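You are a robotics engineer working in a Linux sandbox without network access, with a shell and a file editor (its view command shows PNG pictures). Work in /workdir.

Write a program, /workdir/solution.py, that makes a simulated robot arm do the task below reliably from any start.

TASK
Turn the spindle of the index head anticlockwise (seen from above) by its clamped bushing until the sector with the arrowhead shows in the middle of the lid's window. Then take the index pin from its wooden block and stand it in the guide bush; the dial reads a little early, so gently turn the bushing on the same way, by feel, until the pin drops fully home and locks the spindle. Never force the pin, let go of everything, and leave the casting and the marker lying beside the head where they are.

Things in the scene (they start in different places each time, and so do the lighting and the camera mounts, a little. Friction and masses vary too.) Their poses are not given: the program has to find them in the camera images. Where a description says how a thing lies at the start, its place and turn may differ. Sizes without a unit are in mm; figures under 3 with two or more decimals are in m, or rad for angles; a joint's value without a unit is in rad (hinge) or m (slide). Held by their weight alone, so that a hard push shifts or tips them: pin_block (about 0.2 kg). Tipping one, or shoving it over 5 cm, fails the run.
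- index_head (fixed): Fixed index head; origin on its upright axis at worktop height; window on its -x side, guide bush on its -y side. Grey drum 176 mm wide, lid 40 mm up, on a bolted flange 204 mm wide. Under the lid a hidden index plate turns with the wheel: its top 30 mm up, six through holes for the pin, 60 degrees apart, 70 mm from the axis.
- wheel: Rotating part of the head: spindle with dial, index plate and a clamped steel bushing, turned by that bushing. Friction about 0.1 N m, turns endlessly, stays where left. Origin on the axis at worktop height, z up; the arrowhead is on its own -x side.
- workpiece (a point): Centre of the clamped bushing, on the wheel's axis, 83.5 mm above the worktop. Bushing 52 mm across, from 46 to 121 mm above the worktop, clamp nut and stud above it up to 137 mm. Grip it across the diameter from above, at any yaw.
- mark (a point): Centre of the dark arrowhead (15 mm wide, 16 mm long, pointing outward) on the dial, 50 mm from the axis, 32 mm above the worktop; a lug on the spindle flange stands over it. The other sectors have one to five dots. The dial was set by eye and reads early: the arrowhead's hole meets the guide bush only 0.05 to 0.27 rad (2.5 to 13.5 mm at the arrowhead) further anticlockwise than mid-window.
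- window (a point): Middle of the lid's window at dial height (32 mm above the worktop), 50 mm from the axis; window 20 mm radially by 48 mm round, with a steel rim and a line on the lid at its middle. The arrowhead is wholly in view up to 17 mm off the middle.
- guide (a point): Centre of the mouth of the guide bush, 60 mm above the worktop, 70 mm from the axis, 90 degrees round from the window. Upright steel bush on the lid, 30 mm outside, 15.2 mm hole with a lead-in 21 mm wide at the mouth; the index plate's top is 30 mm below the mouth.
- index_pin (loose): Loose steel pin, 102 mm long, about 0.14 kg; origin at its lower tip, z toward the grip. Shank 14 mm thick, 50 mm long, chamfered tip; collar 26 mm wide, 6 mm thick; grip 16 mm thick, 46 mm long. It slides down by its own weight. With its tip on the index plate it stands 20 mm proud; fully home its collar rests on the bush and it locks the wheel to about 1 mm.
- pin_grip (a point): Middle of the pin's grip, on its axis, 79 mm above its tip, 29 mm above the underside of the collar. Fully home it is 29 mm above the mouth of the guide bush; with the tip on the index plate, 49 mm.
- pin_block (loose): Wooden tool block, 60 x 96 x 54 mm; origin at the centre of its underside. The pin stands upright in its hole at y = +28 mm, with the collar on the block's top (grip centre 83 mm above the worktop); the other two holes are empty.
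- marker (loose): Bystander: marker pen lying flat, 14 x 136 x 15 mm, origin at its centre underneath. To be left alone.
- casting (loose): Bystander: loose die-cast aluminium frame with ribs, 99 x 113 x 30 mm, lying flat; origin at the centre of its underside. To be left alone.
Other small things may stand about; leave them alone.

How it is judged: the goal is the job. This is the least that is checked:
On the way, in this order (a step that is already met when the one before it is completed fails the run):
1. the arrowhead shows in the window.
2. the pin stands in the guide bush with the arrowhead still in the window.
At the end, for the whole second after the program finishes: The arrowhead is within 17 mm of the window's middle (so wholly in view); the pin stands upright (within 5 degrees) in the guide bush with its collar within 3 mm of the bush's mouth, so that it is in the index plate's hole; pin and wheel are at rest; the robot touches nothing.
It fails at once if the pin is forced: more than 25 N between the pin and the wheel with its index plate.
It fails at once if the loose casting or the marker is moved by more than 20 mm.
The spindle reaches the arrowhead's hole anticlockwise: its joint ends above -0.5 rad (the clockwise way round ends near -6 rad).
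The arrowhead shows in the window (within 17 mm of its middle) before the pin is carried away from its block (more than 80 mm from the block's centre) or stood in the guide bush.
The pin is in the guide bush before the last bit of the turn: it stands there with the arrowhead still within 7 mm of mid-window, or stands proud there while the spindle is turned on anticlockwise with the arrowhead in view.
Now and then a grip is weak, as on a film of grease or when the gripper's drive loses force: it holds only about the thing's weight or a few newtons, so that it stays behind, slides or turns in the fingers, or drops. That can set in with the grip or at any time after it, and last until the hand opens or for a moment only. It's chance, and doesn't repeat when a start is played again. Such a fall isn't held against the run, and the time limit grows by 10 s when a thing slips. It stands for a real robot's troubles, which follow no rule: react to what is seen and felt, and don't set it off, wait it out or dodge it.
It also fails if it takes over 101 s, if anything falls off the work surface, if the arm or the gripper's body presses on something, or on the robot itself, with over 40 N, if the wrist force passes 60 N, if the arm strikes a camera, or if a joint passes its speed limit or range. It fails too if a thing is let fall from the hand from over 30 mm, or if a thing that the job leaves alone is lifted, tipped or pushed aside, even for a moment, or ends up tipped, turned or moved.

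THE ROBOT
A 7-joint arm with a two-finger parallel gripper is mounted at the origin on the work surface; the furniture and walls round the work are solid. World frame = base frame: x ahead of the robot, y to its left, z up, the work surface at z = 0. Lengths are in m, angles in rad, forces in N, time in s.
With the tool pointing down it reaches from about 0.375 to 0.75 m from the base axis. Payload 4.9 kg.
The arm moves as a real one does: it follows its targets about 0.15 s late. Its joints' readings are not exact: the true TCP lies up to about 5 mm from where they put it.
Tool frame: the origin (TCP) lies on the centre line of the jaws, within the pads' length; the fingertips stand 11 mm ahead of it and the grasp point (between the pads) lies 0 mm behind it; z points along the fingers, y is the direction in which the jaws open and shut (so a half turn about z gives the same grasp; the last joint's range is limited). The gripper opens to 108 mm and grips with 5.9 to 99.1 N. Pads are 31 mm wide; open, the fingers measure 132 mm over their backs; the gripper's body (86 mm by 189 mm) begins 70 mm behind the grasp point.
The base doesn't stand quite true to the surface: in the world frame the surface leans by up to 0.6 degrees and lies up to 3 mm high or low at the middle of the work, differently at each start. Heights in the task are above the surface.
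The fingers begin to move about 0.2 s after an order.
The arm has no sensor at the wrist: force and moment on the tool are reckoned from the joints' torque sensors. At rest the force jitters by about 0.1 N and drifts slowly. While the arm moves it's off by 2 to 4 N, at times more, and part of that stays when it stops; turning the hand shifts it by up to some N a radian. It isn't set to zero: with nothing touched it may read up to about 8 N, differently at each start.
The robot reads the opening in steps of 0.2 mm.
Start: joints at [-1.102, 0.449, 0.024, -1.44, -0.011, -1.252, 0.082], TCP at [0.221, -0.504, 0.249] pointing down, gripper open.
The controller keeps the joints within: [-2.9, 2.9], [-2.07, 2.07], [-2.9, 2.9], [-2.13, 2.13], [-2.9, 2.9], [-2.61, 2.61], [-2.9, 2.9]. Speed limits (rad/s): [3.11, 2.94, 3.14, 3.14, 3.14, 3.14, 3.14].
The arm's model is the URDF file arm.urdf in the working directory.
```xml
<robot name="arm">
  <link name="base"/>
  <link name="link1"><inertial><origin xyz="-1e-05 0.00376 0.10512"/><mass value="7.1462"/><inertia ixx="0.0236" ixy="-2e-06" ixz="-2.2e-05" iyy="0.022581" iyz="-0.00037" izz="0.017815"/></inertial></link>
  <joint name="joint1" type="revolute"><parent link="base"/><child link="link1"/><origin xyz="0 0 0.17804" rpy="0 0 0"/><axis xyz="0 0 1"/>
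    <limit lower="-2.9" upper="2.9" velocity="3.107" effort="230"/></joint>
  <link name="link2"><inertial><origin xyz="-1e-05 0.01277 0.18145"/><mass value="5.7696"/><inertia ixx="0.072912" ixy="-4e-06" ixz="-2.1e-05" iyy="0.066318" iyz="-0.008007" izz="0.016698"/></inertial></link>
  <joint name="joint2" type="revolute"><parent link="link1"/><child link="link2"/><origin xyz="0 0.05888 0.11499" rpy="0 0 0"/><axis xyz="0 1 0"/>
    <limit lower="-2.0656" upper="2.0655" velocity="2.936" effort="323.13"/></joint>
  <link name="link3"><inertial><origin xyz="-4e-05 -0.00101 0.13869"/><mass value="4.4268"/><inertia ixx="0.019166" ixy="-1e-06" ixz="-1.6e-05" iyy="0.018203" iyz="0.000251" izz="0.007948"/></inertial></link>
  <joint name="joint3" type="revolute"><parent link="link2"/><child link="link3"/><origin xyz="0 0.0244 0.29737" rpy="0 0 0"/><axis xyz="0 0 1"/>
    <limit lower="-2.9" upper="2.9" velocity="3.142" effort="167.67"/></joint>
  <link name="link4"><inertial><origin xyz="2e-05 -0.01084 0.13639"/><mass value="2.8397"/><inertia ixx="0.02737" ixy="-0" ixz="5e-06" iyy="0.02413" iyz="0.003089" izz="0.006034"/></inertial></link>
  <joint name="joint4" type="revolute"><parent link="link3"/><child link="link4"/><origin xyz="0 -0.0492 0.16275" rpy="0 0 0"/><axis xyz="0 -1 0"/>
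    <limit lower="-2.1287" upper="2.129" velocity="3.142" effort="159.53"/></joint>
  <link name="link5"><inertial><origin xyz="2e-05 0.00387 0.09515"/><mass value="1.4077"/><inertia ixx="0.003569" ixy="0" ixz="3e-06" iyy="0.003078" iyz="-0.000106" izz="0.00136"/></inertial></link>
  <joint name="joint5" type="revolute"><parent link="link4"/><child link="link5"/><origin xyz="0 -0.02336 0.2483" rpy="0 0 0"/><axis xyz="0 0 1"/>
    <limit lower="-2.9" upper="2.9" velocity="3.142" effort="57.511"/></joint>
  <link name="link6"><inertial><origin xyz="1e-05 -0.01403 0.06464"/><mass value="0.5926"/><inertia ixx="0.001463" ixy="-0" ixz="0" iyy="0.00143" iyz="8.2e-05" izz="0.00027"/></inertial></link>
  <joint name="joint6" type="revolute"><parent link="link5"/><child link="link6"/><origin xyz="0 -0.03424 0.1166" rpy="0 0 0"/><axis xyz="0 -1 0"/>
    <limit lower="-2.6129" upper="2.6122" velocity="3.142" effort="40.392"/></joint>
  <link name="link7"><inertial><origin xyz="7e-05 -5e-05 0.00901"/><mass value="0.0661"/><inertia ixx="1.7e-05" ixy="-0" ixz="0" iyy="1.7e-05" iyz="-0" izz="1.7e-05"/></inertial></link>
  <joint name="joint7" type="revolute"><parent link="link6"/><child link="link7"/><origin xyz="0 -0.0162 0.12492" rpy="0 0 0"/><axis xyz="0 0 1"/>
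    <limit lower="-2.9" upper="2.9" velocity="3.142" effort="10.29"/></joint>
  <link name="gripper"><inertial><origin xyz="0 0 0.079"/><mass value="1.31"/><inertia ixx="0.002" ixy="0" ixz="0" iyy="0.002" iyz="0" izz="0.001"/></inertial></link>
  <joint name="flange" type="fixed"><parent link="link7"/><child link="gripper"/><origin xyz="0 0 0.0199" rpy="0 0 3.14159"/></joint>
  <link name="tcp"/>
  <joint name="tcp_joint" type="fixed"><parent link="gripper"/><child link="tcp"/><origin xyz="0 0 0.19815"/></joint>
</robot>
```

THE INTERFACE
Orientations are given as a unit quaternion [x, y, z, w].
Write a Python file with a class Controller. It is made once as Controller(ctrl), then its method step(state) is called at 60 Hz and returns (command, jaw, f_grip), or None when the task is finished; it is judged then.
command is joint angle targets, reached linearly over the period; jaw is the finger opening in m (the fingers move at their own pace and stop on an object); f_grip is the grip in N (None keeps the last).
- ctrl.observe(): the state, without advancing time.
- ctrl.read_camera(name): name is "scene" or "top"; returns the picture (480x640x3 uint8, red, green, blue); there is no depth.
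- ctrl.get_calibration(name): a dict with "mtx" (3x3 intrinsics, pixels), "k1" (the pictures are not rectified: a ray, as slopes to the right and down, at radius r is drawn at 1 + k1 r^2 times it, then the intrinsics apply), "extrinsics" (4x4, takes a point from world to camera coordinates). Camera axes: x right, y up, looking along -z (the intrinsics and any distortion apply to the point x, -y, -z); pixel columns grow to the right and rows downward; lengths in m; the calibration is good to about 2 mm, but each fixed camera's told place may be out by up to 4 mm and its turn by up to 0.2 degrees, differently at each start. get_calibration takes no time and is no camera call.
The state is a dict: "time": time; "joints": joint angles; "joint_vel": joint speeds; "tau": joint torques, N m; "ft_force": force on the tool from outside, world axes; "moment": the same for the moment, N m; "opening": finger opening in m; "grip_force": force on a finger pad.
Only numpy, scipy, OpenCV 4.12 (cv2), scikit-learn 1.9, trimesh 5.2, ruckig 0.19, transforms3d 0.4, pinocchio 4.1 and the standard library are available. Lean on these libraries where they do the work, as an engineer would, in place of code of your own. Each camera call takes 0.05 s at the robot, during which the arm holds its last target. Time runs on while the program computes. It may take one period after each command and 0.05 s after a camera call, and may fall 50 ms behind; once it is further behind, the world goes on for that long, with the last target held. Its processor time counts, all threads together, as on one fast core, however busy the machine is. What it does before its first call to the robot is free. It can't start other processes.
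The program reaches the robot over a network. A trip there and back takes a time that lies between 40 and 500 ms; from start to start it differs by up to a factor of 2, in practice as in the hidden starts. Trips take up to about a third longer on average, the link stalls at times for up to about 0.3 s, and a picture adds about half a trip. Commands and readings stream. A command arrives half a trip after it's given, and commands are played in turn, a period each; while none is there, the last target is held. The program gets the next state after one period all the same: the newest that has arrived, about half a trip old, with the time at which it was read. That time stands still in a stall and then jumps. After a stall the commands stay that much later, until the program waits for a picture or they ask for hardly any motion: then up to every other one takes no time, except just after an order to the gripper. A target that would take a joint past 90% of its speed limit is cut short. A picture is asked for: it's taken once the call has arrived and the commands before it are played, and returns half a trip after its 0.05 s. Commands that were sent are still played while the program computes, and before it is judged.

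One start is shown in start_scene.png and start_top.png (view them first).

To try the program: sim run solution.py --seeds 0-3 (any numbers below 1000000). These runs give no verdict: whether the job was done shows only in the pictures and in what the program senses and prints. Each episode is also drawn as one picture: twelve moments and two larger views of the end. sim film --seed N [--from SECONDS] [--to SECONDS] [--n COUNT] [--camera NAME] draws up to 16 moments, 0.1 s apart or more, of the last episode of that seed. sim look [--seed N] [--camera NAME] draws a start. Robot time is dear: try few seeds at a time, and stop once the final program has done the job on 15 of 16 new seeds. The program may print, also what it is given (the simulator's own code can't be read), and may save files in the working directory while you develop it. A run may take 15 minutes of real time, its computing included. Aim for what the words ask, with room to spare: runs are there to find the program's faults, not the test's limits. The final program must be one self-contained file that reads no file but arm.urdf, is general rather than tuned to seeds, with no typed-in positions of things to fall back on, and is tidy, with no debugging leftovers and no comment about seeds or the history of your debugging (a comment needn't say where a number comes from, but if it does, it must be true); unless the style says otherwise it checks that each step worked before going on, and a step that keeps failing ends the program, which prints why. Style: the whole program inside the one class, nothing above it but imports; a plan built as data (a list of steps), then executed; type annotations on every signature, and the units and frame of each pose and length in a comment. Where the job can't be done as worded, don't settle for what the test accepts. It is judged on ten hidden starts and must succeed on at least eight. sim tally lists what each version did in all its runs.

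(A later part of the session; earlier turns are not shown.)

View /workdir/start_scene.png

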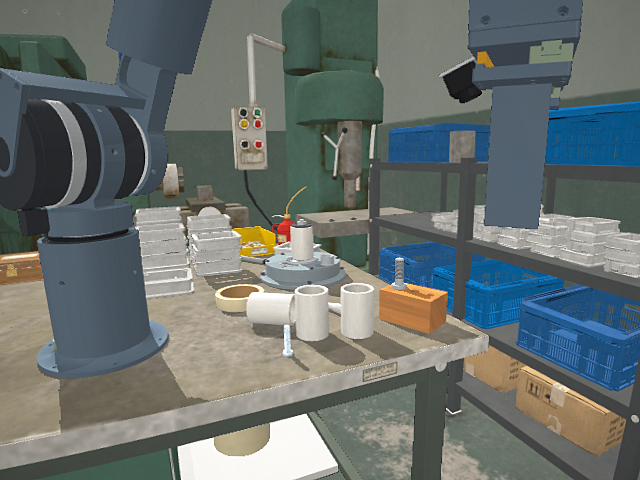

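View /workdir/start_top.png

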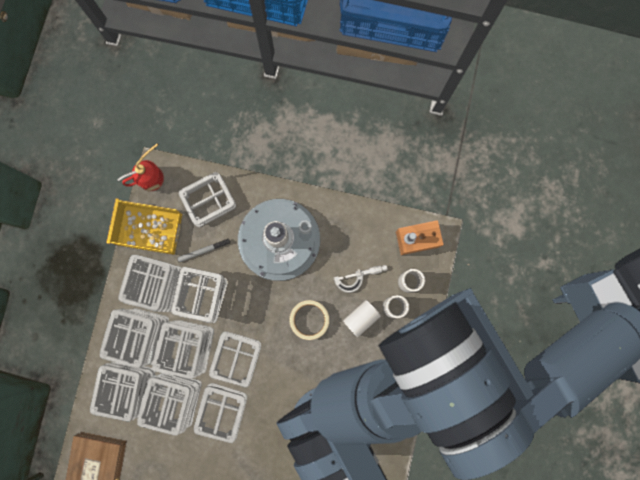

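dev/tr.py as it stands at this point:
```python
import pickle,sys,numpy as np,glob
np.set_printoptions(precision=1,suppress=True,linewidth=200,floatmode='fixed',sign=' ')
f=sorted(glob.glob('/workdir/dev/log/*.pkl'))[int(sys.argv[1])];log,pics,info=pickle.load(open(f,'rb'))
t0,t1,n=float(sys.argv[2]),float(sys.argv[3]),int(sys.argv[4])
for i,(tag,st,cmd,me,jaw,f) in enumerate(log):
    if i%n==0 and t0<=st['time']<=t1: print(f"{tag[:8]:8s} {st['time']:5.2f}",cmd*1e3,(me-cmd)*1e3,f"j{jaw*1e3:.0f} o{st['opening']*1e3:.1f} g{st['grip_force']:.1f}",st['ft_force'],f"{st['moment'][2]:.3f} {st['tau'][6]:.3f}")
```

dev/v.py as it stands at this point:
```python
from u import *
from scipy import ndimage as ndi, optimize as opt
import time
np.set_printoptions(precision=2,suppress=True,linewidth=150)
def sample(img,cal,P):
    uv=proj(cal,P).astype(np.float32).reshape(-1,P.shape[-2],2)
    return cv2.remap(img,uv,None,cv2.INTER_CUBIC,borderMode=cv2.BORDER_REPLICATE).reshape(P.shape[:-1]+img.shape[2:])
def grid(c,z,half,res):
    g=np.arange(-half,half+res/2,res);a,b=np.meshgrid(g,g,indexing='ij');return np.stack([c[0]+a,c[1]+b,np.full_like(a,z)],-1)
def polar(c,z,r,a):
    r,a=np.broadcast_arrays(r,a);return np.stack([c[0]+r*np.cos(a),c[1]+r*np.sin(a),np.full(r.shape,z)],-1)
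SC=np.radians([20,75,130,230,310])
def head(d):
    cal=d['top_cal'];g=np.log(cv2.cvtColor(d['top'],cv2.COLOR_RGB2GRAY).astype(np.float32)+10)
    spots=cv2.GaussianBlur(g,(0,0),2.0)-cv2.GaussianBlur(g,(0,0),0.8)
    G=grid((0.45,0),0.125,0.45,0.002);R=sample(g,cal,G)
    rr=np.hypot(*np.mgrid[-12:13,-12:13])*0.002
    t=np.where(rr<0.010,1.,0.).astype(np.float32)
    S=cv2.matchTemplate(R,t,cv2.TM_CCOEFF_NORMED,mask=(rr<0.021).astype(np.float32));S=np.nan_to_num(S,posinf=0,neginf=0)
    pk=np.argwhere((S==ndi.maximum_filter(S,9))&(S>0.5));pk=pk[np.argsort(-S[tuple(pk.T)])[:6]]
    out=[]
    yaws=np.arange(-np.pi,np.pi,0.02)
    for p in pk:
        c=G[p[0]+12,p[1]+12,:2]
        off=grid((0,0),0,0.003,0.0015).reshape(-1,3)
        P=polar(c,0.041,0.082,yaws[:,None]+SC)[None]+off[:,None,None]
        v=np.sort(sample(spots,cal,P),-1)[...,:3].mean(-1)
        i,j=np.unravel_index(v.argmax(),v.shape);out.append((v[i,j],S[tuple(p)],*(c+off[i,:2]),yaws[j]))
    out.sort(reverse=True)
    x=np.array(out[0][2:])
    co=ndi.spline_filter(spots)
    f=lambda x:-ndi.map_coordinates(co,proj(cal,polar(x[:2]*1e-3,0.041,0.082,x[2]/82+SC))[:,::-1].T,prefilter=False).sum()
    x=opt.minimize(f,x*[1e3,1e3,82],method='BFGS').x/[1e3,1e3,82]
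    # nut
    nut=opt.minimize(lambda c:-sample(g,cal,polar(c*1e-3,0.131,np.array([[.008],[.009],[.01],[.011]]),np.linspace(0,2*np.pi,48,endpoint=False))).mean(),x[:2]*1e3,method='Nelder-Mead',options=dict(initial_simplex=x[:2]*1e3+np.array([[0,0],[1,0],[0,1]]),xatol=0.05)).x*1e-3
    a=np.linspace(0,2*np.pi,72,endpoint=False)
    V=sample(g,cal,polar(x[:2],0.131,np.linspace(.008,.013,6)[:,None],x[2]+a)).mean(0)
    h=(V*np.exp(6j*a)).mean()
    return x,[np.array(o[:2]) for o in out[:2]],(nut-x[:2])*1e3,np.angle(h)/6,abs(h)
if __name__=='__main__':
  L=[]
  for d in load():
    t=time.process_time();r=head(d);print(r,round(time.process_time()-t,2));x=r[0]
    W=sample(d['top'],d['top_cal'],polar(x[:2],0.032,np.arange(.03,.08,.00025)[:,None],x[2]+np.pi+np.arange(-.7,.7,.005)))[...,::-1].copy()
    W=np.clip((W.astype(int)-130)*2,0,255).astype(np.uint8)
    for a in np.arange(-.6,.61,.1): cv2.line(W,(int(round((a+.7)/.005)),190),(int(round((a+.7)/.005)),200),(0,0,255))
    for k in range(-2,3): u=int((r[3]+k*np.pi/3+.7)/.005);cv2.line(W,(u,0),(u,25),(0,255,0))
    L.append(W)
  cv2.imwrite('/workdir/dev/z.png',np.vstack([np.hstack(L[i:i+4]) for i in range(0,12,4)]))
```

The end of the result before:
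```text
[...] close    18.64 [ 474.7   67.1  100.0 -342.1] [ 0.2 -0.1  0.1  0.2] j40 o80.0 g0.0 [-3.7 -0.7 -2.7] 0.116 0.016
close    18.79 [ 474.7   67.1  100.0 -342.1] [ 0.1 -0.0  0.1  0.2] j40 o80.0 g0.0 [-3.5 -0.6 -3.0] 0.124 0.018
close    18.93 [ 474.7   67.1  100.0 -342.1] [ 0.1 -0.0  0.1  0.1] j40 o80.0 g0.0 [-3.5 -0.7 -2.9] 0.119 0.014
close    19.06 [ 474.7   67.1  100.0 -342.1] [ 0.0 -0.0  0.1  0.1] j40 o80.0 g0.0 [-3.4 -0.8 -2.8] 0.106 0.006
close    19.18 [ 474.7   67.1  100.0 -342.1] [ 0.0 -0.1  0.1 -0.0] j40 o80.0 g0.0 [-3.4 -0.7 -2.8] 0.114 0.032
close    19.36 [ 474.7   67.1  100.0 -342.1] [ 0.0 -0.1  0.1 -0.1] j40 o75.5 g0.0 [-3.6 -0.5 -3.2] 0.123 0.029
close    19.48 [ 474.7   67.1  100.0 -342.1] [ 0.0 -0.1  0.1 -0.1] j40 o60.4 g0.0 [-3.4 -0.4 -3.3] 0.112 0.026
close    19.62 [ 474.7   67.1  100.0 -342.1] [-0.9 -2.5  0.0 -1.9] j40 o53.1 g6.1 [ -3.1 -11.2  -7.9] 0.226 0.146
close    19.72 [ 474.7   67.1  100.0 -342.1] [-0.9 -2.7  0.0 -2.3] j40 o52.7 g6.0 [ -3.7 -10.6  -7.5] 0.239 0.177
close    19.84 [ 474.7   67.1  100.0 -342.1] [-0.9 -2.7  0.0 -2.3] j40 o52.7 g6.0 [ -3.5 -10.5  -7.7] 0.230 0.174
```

```bash
cd /workdir; python dev/tr.py 0 29 33.5 12; echo; python dev/tr.py 0 36 43 15; echo; python dev/tr.py 0 47 53 10; echo; python dev/tr.py 0 56 67 8
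cat > dev/pv.py <<'E'
import pickle,sys,numpy as np,glob,cv2
f=sorted(glob.glob('/workdir/dev/log/*.pkl'))[int(sys.argv[1])];log,pics,info=pickle.load(open(f,'rb'))
L=[]
for tag,n,im,pose in pics:
    c=im[150:330,260:460] if n=='scene' else im[170:350,230:430]
    c=cv2.resize(c[...,::-1],None,fx=2.2,fy=2.2,interpolation=cv2.INTER_CUBIC);cv2.putText(c,tag,(5,15),0,.5,(0,255,255));L.append(c)
while len(L)%4:L.append(L[0]*0)
cv2.imwrite('/workdir/dev/z.png',np.vstack([np.hstack(L[i:i+4]) for i in range(0,len(L),4)]))
E
python dev/pv.py 0
```

View /workdir/dev/z.png

```text
turn     29.10 [  474.4    66.8   100.0 -1912.9] [-0.1  0.1 -0.0  0.1] j40 o52.2 g6.0 [-1.0  1.3 -1.5] 0.030 0.023
turn     29.36 [  474.4    66.8   100.0 -1912.9] [ 1.0  0.1  0.1  0.9] j40 o77.0 g0.0 [ 3.9 -0.4 -2.7] 0.093 0.014
turn     29.52 [  474.4    66.8   100.0 -1912.9] [ 1.0  0.1  0.1  0.9] j40 o80.0 g0.0 [ 3.7 -0.2 -2.7] 0.092 0.009
turn     29.75 [  474.4    66.8   100.0 -1912.9] [ 1.0  0.1  0.1  0.9] j40 o80.0 g0.0 [ 4.0 -0.2 -2.8] 0.097 0.011
turn     29.93 [  474.4    66.8   100.0 -1912.9] [ 1.0  0.1  0.1  0.9] j40 o63.6 g0.0 [ 3.8 -0.2 -2.7] 0.093 0.016
turn     30.08 [  474.4    66.8   100.0 -1912.9] [-0.0  0.4  0.0  0.6] j40 o52.0 g20.0 [-0.1  0.4 -1.1] 0.043 0.022
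turn     30.30 [  474.4    66.8   100.0 -1882.2] [ -0.0   0.4   0.0 -30.0] j40 o52.0 g20.0 [-0.2  0.6 -1.5] 0.048 0.016
turn     30.53 [  474.4    66.8   100.0 -1732.7] [  -0.0    0.4    0.0 -179.6] j40 o52.0 g20.0 [-0.1  0.6 -1.3] 0.044 0.017
turn     30.76 [  474.4    66.8   100.0 -1572.7] [  -0.0    0.4    0.0 -339.3] j40 o52.0 g20.0 [-0.2  0.6 -1.2] -0.028 -0.146
turn     30.93 [  474.4    66.8   100.0 -1412.7] [  -0.1    0.4    0.0 -464.9] j40 o52.0 g20.0 [-3.0  3.3  0.4] -0.097 -0.279
turn     31.07 [  474.4    66.8   100.0 -1275.1] [  -0.4    0.5    0.0 -511.5] j40 o52.0 g20.0 [-5.9  5.4  1.3] -0.089 -0.246
turn     31.34 [  474.4    66.8   100.0 -1259.4] [  -1.1    0.6   -0.0 -322.1] j40 o52.0 g20.0 [-9.8  6.7  3.9] -0.116 -0.253
turn     31.53 [  474.4    66.8   100.0 -1259.4] [  -1.6    0.5   -0.0 -169.2] j40 o52.0 g20.1 [-12.3   8.4   5.5] -0.069 -0.195
turn     31.74 [  474.4    66.8   100.0 -1259.4] [ -2.0   0.4  -0.1 -33.9] j80 o52.0 g20.1 [-13.8   7.2   6.7] -0.087 -0.139
turn     31.82 [  474.4    66.8   100.0 -1259.4] [ -2.1   0.4  -0.1 -14.2] j80 o52.0 g20.1 [-13.7   6.9   6.9] -0.076 -0.139
turn     32.14 [  474.4    66.8   100.0 -1259.4] [-2.1  0.4 -0.1  0.2] j80 o52.0 g20.1 [-13.2   6.7   6.6] -0.084 -0.184
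turn     32.36 [  474.4    66.8   100.0 -1259.4] [-0.8  0.4 -0.0  1.2] j80 o55.0 g0.3 [ 1.0  2.7 -1.9] 0.074 -0.032
away     32.55 [  474.4    66.8   106.2 -1259.4] [ 0.8  0.4 -5.9  1.4] j80 o77.0 g0.0 [ 2.0  1.7 -3.5] 0.076 -0.026
away     32.72 [  474.4    66.8   145.3 -1259.4] [  0.5   0.0 -45.0   1.0] j80 o80.0 g0.0 [ 1.6  1.3 -2.8] 0.060 -0.048
away     32.95 [  474.4    66.8   177.6 -1259.4] [  0.3  -0.1 -77.3   0.4] j80 o80.0 g0.0 [ 1.2  1.2 -2.4] 0.050 -0.059
away     33.07 [  474.4    66.4   180.0 -1258.3] [ -0.2   0.3 -79.3  -0.8] j80 o80.0 g0.0 [ 1.1  1.6 -2.5] 0.076 -0.035
away     33.27 [  471.5    43.7   180.0 -1195.8] [  2.1  22.9 -57.2 -63.5] j80 o80.0 g0.0 [ 2.6  1.8 -4.3] 0.071 -0.028

pick     36.10 [ 447.7 -144.4  169.5 -680.0] [  0.0   0.0  10.5   0.0] j45 o80.0 g0.0 [-1.9  1.9 -2.1] 0.121 0.043
pick     36.36 [ 447.7 -144.4  110.9 -680.0] [ 0.0 -0.0 69.1  0.0] j45 o80.0 g0.0 [-1.7  2.1 -2.2] 0.129 0.054
pick     36.59 [ 447.7 -144.4   83.1 -680.0] [ 0.7 -0.2 95.5  0.1] j45 o77.2 g0.0 [-1.9  2.0 -0.7] 0.139 0.139
pick     36.81 [ 447.7 -144.4   83.0 -680.0] [ 1.0 -0.3 70.4  0.1] j45 o50.5 g0.0 [-1.0  1.6  0.0] 0.098 0.214
pick     37.05 [ 447.7 -144.4   83.0 -680.0] [-0.7 -0.0 15.8 -0.2] j0 o44.9 g0.0 [-1.7  0.4 -3.9] 0.058 0.171
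pick     37.36 [ 447.7 -144.4   83.0 -680.0] [ 0.1 -0.2  0.3 -0.3] j0 o44.9 g0.0 [-1.7 -0.0 -2.1] 0.047 0.154
pick     37.58 [ 447.7 -144.4   83.0 -680.0] [ 0.1 -0.2  0.3 -0.3] j0 o44.9 g0.0 [-1.6 -0.2 -1.9] 0.037 0.140
pick     37.83 [ 447.7 -144.4   83.0 -680.0] [ 0.1  0.0  0.2  0.1] j0 o33.8 g0.0 [-1.7 -0.3 -1.7] 0.037 0.147
pick     38.13 [ 447.7 -144.4   83.0 -680.0] [ 0.1 -0.0  0.2  0.4] j0 o15.7 g6.0 [-2.0 -0.2 -2.8] 0.050 0.146
pick     38.36 [ 447.7 -144.4   83.0 -680.0] [ 0.1 -0.0  0.2  0.4] j0 o15.7 g6.0 [-1.8 -0.3 -2.8] 0.043 0.143
pick     39.37 [ 447.7 -144.4   83.0 -680.0] [ 0.1 -0.1  0.1  0.3] j0 o15.7 g6.0 [-2.1 -0.4  2.4] 0.059 0.154
pick     39.62 [ 447.7 -144.4   83.0 -680.0] [ 0.1 -0.1  0.1  0.3] j0 o15.7 g6.0 [-2.0 -0.2  2.4] 0.057 0.154
lift     39.77 [ 447.7 -144.4   87.4 -680.0] [ 0.1 -0.1 -4.3  0.3] j0 o15.5 g25.0 [-2.1 -0.3  3.5] 0.059 0.162
lift     40.08 [ 447.7 -144.4  116.3 -680.0] [  0.1  -0.1 -33.2   0.3] j0 o15.5 g25.0 [-2.3 -0.2  3.7] 0.063 0.160
lift     40.35 [ 447.7 -144.4  146.3 -680.0] [ -0.3   0.1 -63.0   0.2] j0 o15.5 g25.0 [-1.1  0.4 -4.4] 0.066 0.110
lift     40.59 [ 447.7 -144.4  175.3 -680.0] [ -0.4   0.2 -71.5  -0.0] j0 o15.5 g25.0 [-1.0  1.9 -4.9] 0.102 0.005
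lift     40.82 [ 447.7 -144.4  180.0 -680.0] [  0.2   0.1 -49.3   0.2] j0 o15.5 g25.0 [-1.9  2.2 -5.1] 0.140 0.031
lift     41.08 [ 447.7 -144.4  180.0 -680.0] [  0.2   0.2 -18.7   0.4] j0 o15.5 g25.0 [-1.8  2.5 -4.8] 0.146 0.043
carry    42.09 [ 447.8 -136.2  180.0 -680.0] [-0.2 -8.2 -0.1 -0.1] j0 o15.5 g25.0 [-1.1  2.1 -5.2] 0.121 0.010
carry    42.33 [ 449.1  -80.8  180.0 -680.0] [ -1.5 -63.5  -0.1  -0.1] j0 o15.5 g25.0 [-1.4  2.0 -5.3] 0.109 0.010
carry    42.52 [ 450.5  -19.7  180.0 -680.0] [  -2.8 -124.6   -0.1   -0.1] j0 o15.5 g25.0 [-1.2  2.1 -5.0] 0.114 0.151
carry    42.71 [ 450.9    0.9  180.0 -680.0] [  -3.3 -138.1   -0.1   -4.4] j0 o15.5 g25.0 [-1.2 -0.2 -4.5] 0.096 0.245

insert   47.18 [ 450.9    0.9  143.6 -680.0] [ 0.0  0.1  5.3  0.1] j0 o15.7 g6.0 [-2.1  2.5 -3.6] 0.151 0.249
insert   47.33 [ 450.9    0.9  141.1 -680.0] [ 0.0  0.1  7.8  0.1] j0 o15.7 g6.0 [-2.1  2.2 -3.3] 0.150 0.257
insert   47.48 [ 450.9    0.9  138.6 -680.0] [ 0.3  0.1  9.8  0.0] j0 o15.7 g6.0 [-2.1  1.6 -3.8] 0.119 0.220
insert   47.67 [ 450.9    0.9  136.1 -680.0] [ 0.1  0.0  9.2  0.1] j0 o15.7 g6.0 [-1.9  1.1 -3.2] 0.103 0.203
insert   47.78 [ 450.9    0.9  133.6 -680.0] [ 0.0  0.0  9.9  0.1] j0 o15.7 g6.0 [-2.3  1.1 -4.3] 0.117 0.211
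insert   47.95 [ 450.9    0.9  131.1 -680.0] [ 0.0  0.0  9.8  0.0] j0 o15.7 g6.0 [-0.8  2.0 -3.8] 0.099 0.213
insert   48.17 [ 450.9    0.9  128.6 -680.0] [ 0.0  0.0  8.9  0.0] j0 o15.7 g6.0 [-2.1  1.2 -4.0] 0.108 0.212
insert   48.35 [ 450.9    0.9  126.1 -680.0] [-0.1 -0.1  8.8  0.2] j0 o15.7 g6.0 [-2.6  0.2 -2.8] 0.104 0.212
insert   48.49 [ 450.9    0.9  123.6 -680.0] [-0.2 -0.2  9.2  0.3] j0 o15.9 g6.1 [-2.2 -0.6 -1.2] 0.077 0.174
insert   48.68 [ 450.9    0.9  121.1 -680.0] [-0.4 -0.2  8.9  0.1] j0 o15.9 g6.1 [-2.5  0.6 -3.5] 0.134 0.229
insert   48.83 [ 450.9    0.9  118.6 -680.0] [-0.2 -0.1  9.9 -0.0] j0 o15.9 g6.1 [-3.0  0.7 -2.6] 0.158 0.262
insert   49.00 [ 450.9    0.9  116.1 -680.0] [-0.1 -0.1  9.9 -0.2] j0 o15.9 g6.1 [-2.9  0.2 -2.6] 0.141 0.234
insert   49.12 [ 450.9    0.9  113.6 -680.0] [-0.1 -0.1 10.5 -0.1] j0 o15.9 g6.1 [-3.9 -0.8 -2.1] 0.133 0.229
insert   49.29 [ 450.9    0.9  111.1 -680.0] [-0.1 -0.0 10.5 -0.0] j0 o16.1 g6.1 [-3.7 -0.8 -2.3] 0.118 0.221
insert   49.45 [ 450.9    0.9  108.6 -680.0] [-0.1 -0.0 10.6 -0.0] j0 o16.1 g6.1 [-3.3 -0.6 -2.9] 0.117 0.211
insert   49.65 [ 450.9    0.9  107.0 -680.0] [-0.1 -0.1  9.3 -0.1] j0 o16.1 g6.1 [-3.3 -1.2 -4.0] 0.086 0.182
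insert   49.84 [ 450.9    0.9  107.0 -680.0] [-0.1 -0.1  6.4 -0.1] j0 o16.1 g6.1 [-3.5 -1.7 -3.0] 0.083 0.184
insert   50.00 [ 450.9    0.9  107.0 -680.0] [-0.1 -0.1  4.0 -0.1] j0 o16.1 g6.1 [-3.5 -2.3 -2.1] 0.073 0.168
insert   50.18 [ 450.9    0.9  107.0 -680.0] [ 0.7 -0.2  2.1  0.1] j0 o16.3 g6.2 [-4.5 -1.8 10.8] 0.080 0.183
insert   50.29 [ 450.9    0.9  107.0 -680.0] [ 0.7 -0.3  1.2  0.0] j0 o16.3 g6.2 [-4.9 -1.8 11.3] 0.102 0.198
release  51.20 [ 450.9    0.9  107.0 -680.0] [ 0.7 -0.3  1.0  0.1] j36 o16.3 g6.2 [-4.8 -1.8 11.7] 0.100 0.194
release  51.39 [ 450.9    0.9  107.0 -680.0] [ 0.7 -0.3  1.0  0.1] j36 o16.3 g6.2 [-4.8 -1.5 12.0] 0.093 0.201
release  51.55 [ 450.9    0.9  107.0 -680.0] [ 0.7 -0.3  1.0  0.1] j36 o16.3 g6.2 [-4.8 -1.6 11.9] 0.099 0.203
release  51.62 [ 450.9    0.9  107.0 -680.0] [ 0.7 -0.3  1.0  0.1] j36 o16.3 g6.2 [-4.7 -1.7 12.0] 0.096 0.191
release  51.90 [ 450.9    0.9  107.0 -680.0] [ 1.3 -0.1  0.7  0.3] j36 o20.0 g0.0 [-1.9  1.6 -3.2] 0.110 0.217
release  52.08 [ 450.9    0.9  107.0 -680.0] [ 0.9 -0.0  0.1  0.4] j36 o35.0 g0.0 [-2.3  1.1 -3.5] 0.105 0.208
release  52.21 [ 450.9    0.9  107.0 -680.0] [ 0.4  0.0 -0.0  0.2] j36 o35.9 g0.0 [-2.3  0.9 -4.1] 0.093 0.202
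release  52.36 [ 450.9    0.9  117.5 -680.0] [  0.2   0.1 -10.5   0.3] j36 o35.9 g0.0 [-2.3  0.8 -4.5] 0.093 0.195
release  52.51 [ 450.9    0.9  150.9 -680.0] [  0.1   0.1 -43.9   0.3] j36 o35.9 g0.0 [-2.2  0.3 -4.2] 0.078 0.185
release  52.71 [ 450.9    0.9  176.9 -680.0] [  0.0   0.1 -70.0   0.3] j36 o35.9 g0.0 [-2.0  0.4 -4.5] 0.072 0.176
release  52.92 [ 450.9    0.9  180.0 -680.0] [ -1.1   0.1 -72.3   0.2] j36 o35.9 g0.0 [-1.4  0.7 -4.0] 0.059 0.079

release  56.00 [  474.4    66.8   100.0 -2062.9] [ 1.2  0.1 64.6 -0.3] j80 o80.0 g0.0 [ 5.5 -1.2 -0.4] 0.141 0.251
release  56.12 [  474.4    66.8   100.0 -2062.9] [ 0.7  0.0 39.7 -0.8] j80 o80.0 g0.0 [ 4.7 -1.7 -2.7] 0.096 0.205
release  56.24 [  474.4    66.8   100.0 -2062.9] [-0.1 -0.1 17.0 -1.0] j80 o80.0 g0.0 [ 5.4 -1.0 -2.7] 0.147 0.254
release  56.31 [  474.4    66.8   100.0 -2062.9] [-0.7 -0.3  7.7 -1.1] j80 o80.0 g0.0 [ 4.9 -1.4 -3.6] 0.118 0.224
release  56.52 [  474.4    66.8   100.0 -2062.9] [ 0.1 -0.0  0.6 -0.4] j80 o80.0 g0.0 [ 5.9 -1.6 -1.9] 0.143 0.251
release  56.64 [  474.4    66.8   100.0 -2062.9] [ 0.3  0.1  0.4 -0.1] j80 o80.0 g0.0 [ 5.7 -1.3 -1.4] 0.139 0.243
grip2    56.73 [  474.4    66.8   100.0 -2062.9] [ 0.2  0.1  0.4 -0.0] j40 o80.0 g0.0 [ 5.3 -1.2 -1.3] 0.141 0.240
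grip2    56.87 [  474.4    66.8   100.0 -2062.9] [ 0.2  0.1  0.3  0.0] j40 o80.0 g0.0 [ 5.2 -1.4 -1.3] 0.124 0.229
grip2    57.02 [  474.4    66.8   100.0 -2062.9] [ 0.1  0.1  0.3  0.0] j40 o80.0 g0.0 [ 5.1 -1.2 -1.1] 0.121 0.230
grip2    57.16 [  474.4    66.8   100.0 -2062.9] [ 0.1  0.1  0.3  0.1] j40 o80.0 g0.0 [ 5.1 -1.2 -1.2] 0.131 0.228
grip2    57.32 [  474.4    66.8   100.0 -2062.9] [ 0.1  0.1  0.3  0.1] j40 o79.1 g0.0 [ 5.0 -1.0 -1.2] 0.127 0.237
grip2    57.45 [  474.4    66.8   100.0 -2062.9] [ 0.1  0.1  0.2  0.1] j40 o64.7 g0.0 [ 5.5 -1.0 -1.1] 0.145 0.258
grip2    57.58 [  474.4    66.8   100.0 -2062.9] [ 0.2 -0.0  0.1  0.3] j40 o51.8 g9.6 [ 5.1 -3.4 -0.3] 0.066 0.169
grip2    57.73 [  474.4    66.8   100.0 -2062.9] [ 0.2 -0.1  0.1  0.2] j40 o51.8 g10.0 [ 4.9 -2.2  1.0] 0.063 0.123
grip2    57.86 [  474.4    66.8   100.0 -2062.9] [ 0.2 -0.1  0.1  0.2] j40 o51.8 g10.0 [ 5.1 -2.2  1.2] 0.070 0.089
grip2    57.96 [  474.4    66.8   100.0 -2062.9] [ 0.2 -0.1  0.1  0.2] j40 o51.8 g10.0 [ 4.8 -2.2  1.1] 0.071 0.067
grip2    58.10 [  474.4    66.8   100.0 -2062.9] [ 0.2 -0.1  0.1  0.2] j40 o51.8 g10.0 [ 5.0 -2.2  1.2] 0.065 0.032
feel     58.92 [  474.4    66.8   100.0 -2058.4] [ 0.2 -0.1  0.1 -4.2] j40 o51.8 g10.0 [ 5.0 -2.1  1.0] 0.073 -0.013
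feel     59.02 [  474.4    66.8   100.0 -2047.8] [  0.2  -0.1   0.1 -14.9] j40 o51.8 g10.0 [ 4.6 -2.1  2.6] 0.069 -0.011
feel     59.20 [  474.4    66.8   100.0 -2037.1] [  0.2  -0.1   0.1 -25.5] j40 o51.8 g10.0 [ 4.9 -1.9  2.5] 0.071 -0.008
feel     59.33 [  474.4    66.8   100.0 -2026.4] [  0.2  -0.1   0.1 -36.2] j40 o51.8 g10.0 [ 4.7 -2.2  2.4] 0.071 -0.019
feel     59.47 [  474.4    66.8   100.0 -2015.8] [  0.2  -0.1   0.1 -44.9] j40 o51.8 g10.0 [ 4.6 -1.8  2.8] 0.001 -0.104
feel     59.52 [  474.4    66.8   100.0 -2005.1] [  0.2  -0.0   0.1 -52.4] j40 o51.8 g10.0 [ 4.4 -1.6  2.4] 0.004 -0.112
feel     59.67 [  474.4    66.8   100.0 -1994.4] [  0.2  -0.0   0.1 -53.3] j40 o51.8 g10.0 [ 4.3 -0.3  2.6] 0.010 -0.094
feel     59.83 [  474.4    66.8   100.0 -1983.8] [  0.2  -0.0   0.1 -51.7] j40 o51.8 g10.0 [ 4.6  0.3  2.9] 0.026 -0.078
feel     59.96 [  474.4    66.8   100.0 -1973.1] [  0.1  -0.0   0.1 -51.8] j40 o51.8 g10.0 [ 5.2 -0.3  3.1] 0.021 -0.086
feel     60.09 [  474.4    66.8   100.0 -1962.4] [  0.1  -0.0   0.1 -52.2] j40 o51.8 g10.0 [ 5.2  0.1  2.6] 0.030 -0.084
feel     60.27 [  474.4    66.8   100.0 -1951.8] [  0.1   0.0   0.1 -52.7] j40 o51.8 g10.0 [ 4.2  0.2  3.2] 0.014 -0.103
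feel     60.39 [  474.4    66.8   100.0 -1941.1] [  0.1   0.0   0.1 -55.3] j40 o51.8 g10.0 [ 3.5  1.0  2.7] 0.006 -0.100
feel     60.51 [  474.4    66.8   100.0 -1930.4] [  0.0   0.0   0.1 -56.9] j40 o51.8 g10.0 [ 4.0  0.7  2.9] 0.046 -0.089
feel     60.68 [  474.4    66.8   100.0 -1919.8] [ -0.0   0.0  -0.0 -53.8] j40 o51.8 g10.0 [ 3.5 -0.5  3.2] -0.030 -0.131
feel     60.82 [  474.4    66.8   100.0 -1909.1] [ -0.0   0.0  -0.0 -53.8] j40 o51.8 g10.0 [ 3.8 -0.4  2.6] -0.022 -0.133
feel     60.92 [  474.4    66.8   100.0 -1898.4] [ -0.1   0.0  -0.0 -55.9] j40 o51.8 g10.0 [ 3.7 -0.6  3.7] -0.052 -0.162
feel     60.98 [  474.4    66.8   100.0 -1887.8] [ -0.1   0.1  -0.0 -62.2] j40 o51.8 g10.0 [ 4.5 -0.7  4.5] -0.142 -0.251
feel     61.12 [  474.4    66.8   100.0 -1877.1] [ -0.1   0.1  -0.0 -62.6] j40 o51.8 g10.0 [ 5.0 -1.9  1.2] -0.454 -0.558
feel     61.25 [  474.4    66.8   100.0 -1866.4] [ -0.1   0.1  -0.1 -62.7] j40 o51.8 g10.0 [ 4.9  0.1 -0.0] -0.414 -0.529
feel     61.36 [  474.4    66.8   100.0 -1855.8] [ -0.1   0.1  -0.1 -64.5] j40 o51.8 g10.0 [ 4.7  1.2  0.2] -0.390 -0.497
feel     61.58 [  474.4    66.8   100.0 -1845.1] [ -0.2   0.2  -0.1 -57.1] j40 o52.0 g10.0 [ 2.3  3.0 -2.4] -0.443 -0.550
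feel     61.71 [  474.4    66.8   100.0 -1834.4] [ -0.2   0.2  -0.1 -57.7] j40 o52.0 g10.0 [ 2.0  3.2 -2.8] -0.461 -0.559
feel     61.88 [  474.4    66.8   100.0 -1823.8] [ -0.2   0.2  -0.1 -54.3] j40 o52.0 g10.0 [ 2.2  5.8 -2.7] -0.396 -0.502
feel     61.99 [  474.4    66.8   100.0 -1813.1] [ -0.3   0.2  -0.2 -56.4] j40 o52.0 g10.0 [ 2.7  5.7 -2.6] -0.400 -0.502
feel     62.11 [  474.4    66.8   100.0 -1802.4] [ -0.3   0.2  -0.2 -57.7] j40 o52.0 g10.0 [ 2.4  5.9 -2.0] -0.406 -0.512
feel     62.27 [  474.4    66.8   100.0 -1791.8] [ -0.3   0.3  -0.2 -55.1] j40 o52.0 g10.0 [ 0.7  5.7 -1.6] -0.457 -0.565
feel     62.40 [  474.4    66.8   100.0 -1781.1] [ -0.3   0.3  -0.2 -55.8] j40 o52.0 g10.0 [-0.0  5.7 -1.2] -0.476 -0.589
feel     62.53 [  474.4    66.8   100.0 -1770.4] [ -0.4   0.3  -0.2 -55.9] j40 o52.0 g10.0 [-0.5  5.8 -1.4] -0.472 -0.582
feel     62.65 [  474.4    66.8   100.0 -1759.8] [ -0.4   0.3  -0.2 -57.2] j40 o52.0 g10.0 [-0.5  5.7 -1.1] -0.478 -0.579
feel     62.77 [  474.4    66.8   100.0 -1749.1] [ -0.4   0.4  -0.2 -58.4] j40 o52.0 g10.0 [-0.8  5.5 -2.1] -0.495 -0.606
feel     62.94 [  474.4    66.8   100.0 -1738.4] [ -0.5   0.4  -0.2 -55.0] j40 o52.0 g10.0 [-0.5  6.3 -2.0] -0.449 -0.553
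feel     63.02 [  474.4    66.8   100.0 -1727.8] [ -0.5   0.3  -0.2 -59.0] j40 o52.0 g10.0 [-0.9  6.2 -1.7] -0.450 -0.559
feel     63.15 [  474.4    66.8   100.0 -1722.9] [ -0.5   0.3  -0.3 -53.9] j40 o52.0 g10.0 [-0.2  5.9 -0.5] -0.450 -0.555
feel     63.35 [  474.4    66.8   100.0 -1722.9] [ -0.6   0.3  -0.3 -37.9] j40 o52.0 g10.0 [ 0.1  6.4 -1.3] -0.415 -0.510
feel     63.48 [  474.4    66.8   100.0 -1722.9] [ -0.6   0.3  -0.3 -27.9] j40 o52.0 g10.0 [-0.6  6.2 -1.6] -0.418 -0.524
feel     63.62 [  474.4    66.8   100.0 -1722.9] [ -0.6   0.3  -0.3 -16.6] j40 o52.0 g10.0 [-0.5  5.5 -1.7] -0.448 -0.556
feel     63.67 [  474.4    66.8   100.0 -1722.9] [ -0.7   0.3  -0.3 -12.0] j40 o52.0 g10.0 [-0.6  5.5 -1.9] -0.451 -0.551
feel     63.76 [  474.4    66.8   100.0 -1722.9] [-0.7  0.3 -0.3 -5.8] j40 o52.0 g10.0 [-0.8  5.6 -1.9] -0.446 -0.530
feel     63.99 [  474.4    66.8   100.0 -1722.9] [-0.7  0.4 -0.3 -0.3] j40 o52.0 g10.0 [-0.3  6.1 -1.9] -0.432 -0.534
feel     64.08 [  474.4    66.8   100.0 -1722.9] [-0.7  0.4 -0.3 -0.1] j40 o52.0 g10.0 [-0.3  6.2 -1.5] -0.443 -0.534
end      65.01 [  474.4    66.8   100.0 -1722.9] [-0.7  0.4 -0.3 -0.0] j80 o52.0 g10.0 [-0.5  5.9 -1.4] -0.456 -0.556
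end      65.21 [  474.4    66.8   100.0 -1722.9] [-0.7  0.4 -0.3 -0.0] j80 o52.0 g10.0 [-0.5  6.0 -1.5] -0.453 -0.552
end      65.34 [  474.4    66.8   100.0 -1722.9] [-0.7  0.4 -0.3 -0.0] j80 o52.0 g10.0 [-0.6  5.9 -1.3] -0.455 -0.559
end      65.45 [  474.4    66.8   100.0 -1722.9] [-0.7  0.4 -0.3 -0.0] j80 o52.0 g10.0 [-0.3  5.9 -1.5] -0.448 -0.557
end      65.57 [  474.4    66.8   100.0 -1722.9] [-0.7  0.4 -0.3 -0.0] j80 o52.0 g10.0 [-0.5  6.0 -1.3] -0.457 -0.554
end      65.71 [  474.4    66.8   100.0 -1722.9] [-0.4  0.1 -0.2  2.2] j80 o59.3 g0.0 [ 3.7 -0.1 -2.0] 0.058 0.173
end      65.88 [  474.4    66.8   100.8 -1722.9] [-0.4  0.1 -1.0  1.3] j80 o77.8 g0.0 [ 3.9 -1.0 -2.0] 0.045 0.152
end      66.00 [  474.4    66.8   113.2 -1722.9] [ -0.4   0.0 -13.4   0.8] j80 o79.8 g0.0 [ 4.1 -1.0 -2.5] 0.042 0.153
end      66.12 [  474.4    66.8   141.4 -1722.9] [ -0.3   0.0 -41.6   0.6] j80 o80.0 g0.0 [ 4.1 -0.9 -2.3] 0.053 0.159
end      66.25 [  474.4    66.8   168.8 -1722.9] [ -0.2   0.0 -69.0   0.4] j80 o80.0 g0.0 [ 4.1 -0.9 -2.1] 0.047 0.151
end      66.41 [  474.4    66.8   179.5 -1722.9] [  0.0   0.1 -79.5   0.4] j80 o80.0 g0.0 [ 4.3 -0.7 -2.6] 0.046 0.145
end      66.54 [  474.3    66.7   180.0 -1722.0] [ -0.6  -0.2 -73.8  -0.6] j80 o80.0 g0.0 [ 3.8 -0.7 -5.1] 0.049 -0.057
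end      66.64 [  470.8    58.7   180.0 -1682.0] [  3.1   7.7 -58.5 -40.3] j80 o80.0 g0.0 [ 3.2 -0.8 -3.6] 0.034 -0.072
end      66.74 [  466.9    30.7   180.0 -1542.1] [   8.1   35.9  -37.7 -180.3] j80 o80.0 g0.0 [ 3.4  1.2 -1.9] 0.121 0.016
end      66.87 [  463.0   -14.9   180.0 -1317.9] [  12.4   81.5  -17.6 -404.5] j80 o80.0 g0.0 [ 4.1  0.3 -2.5] 0.092 -0.012
```

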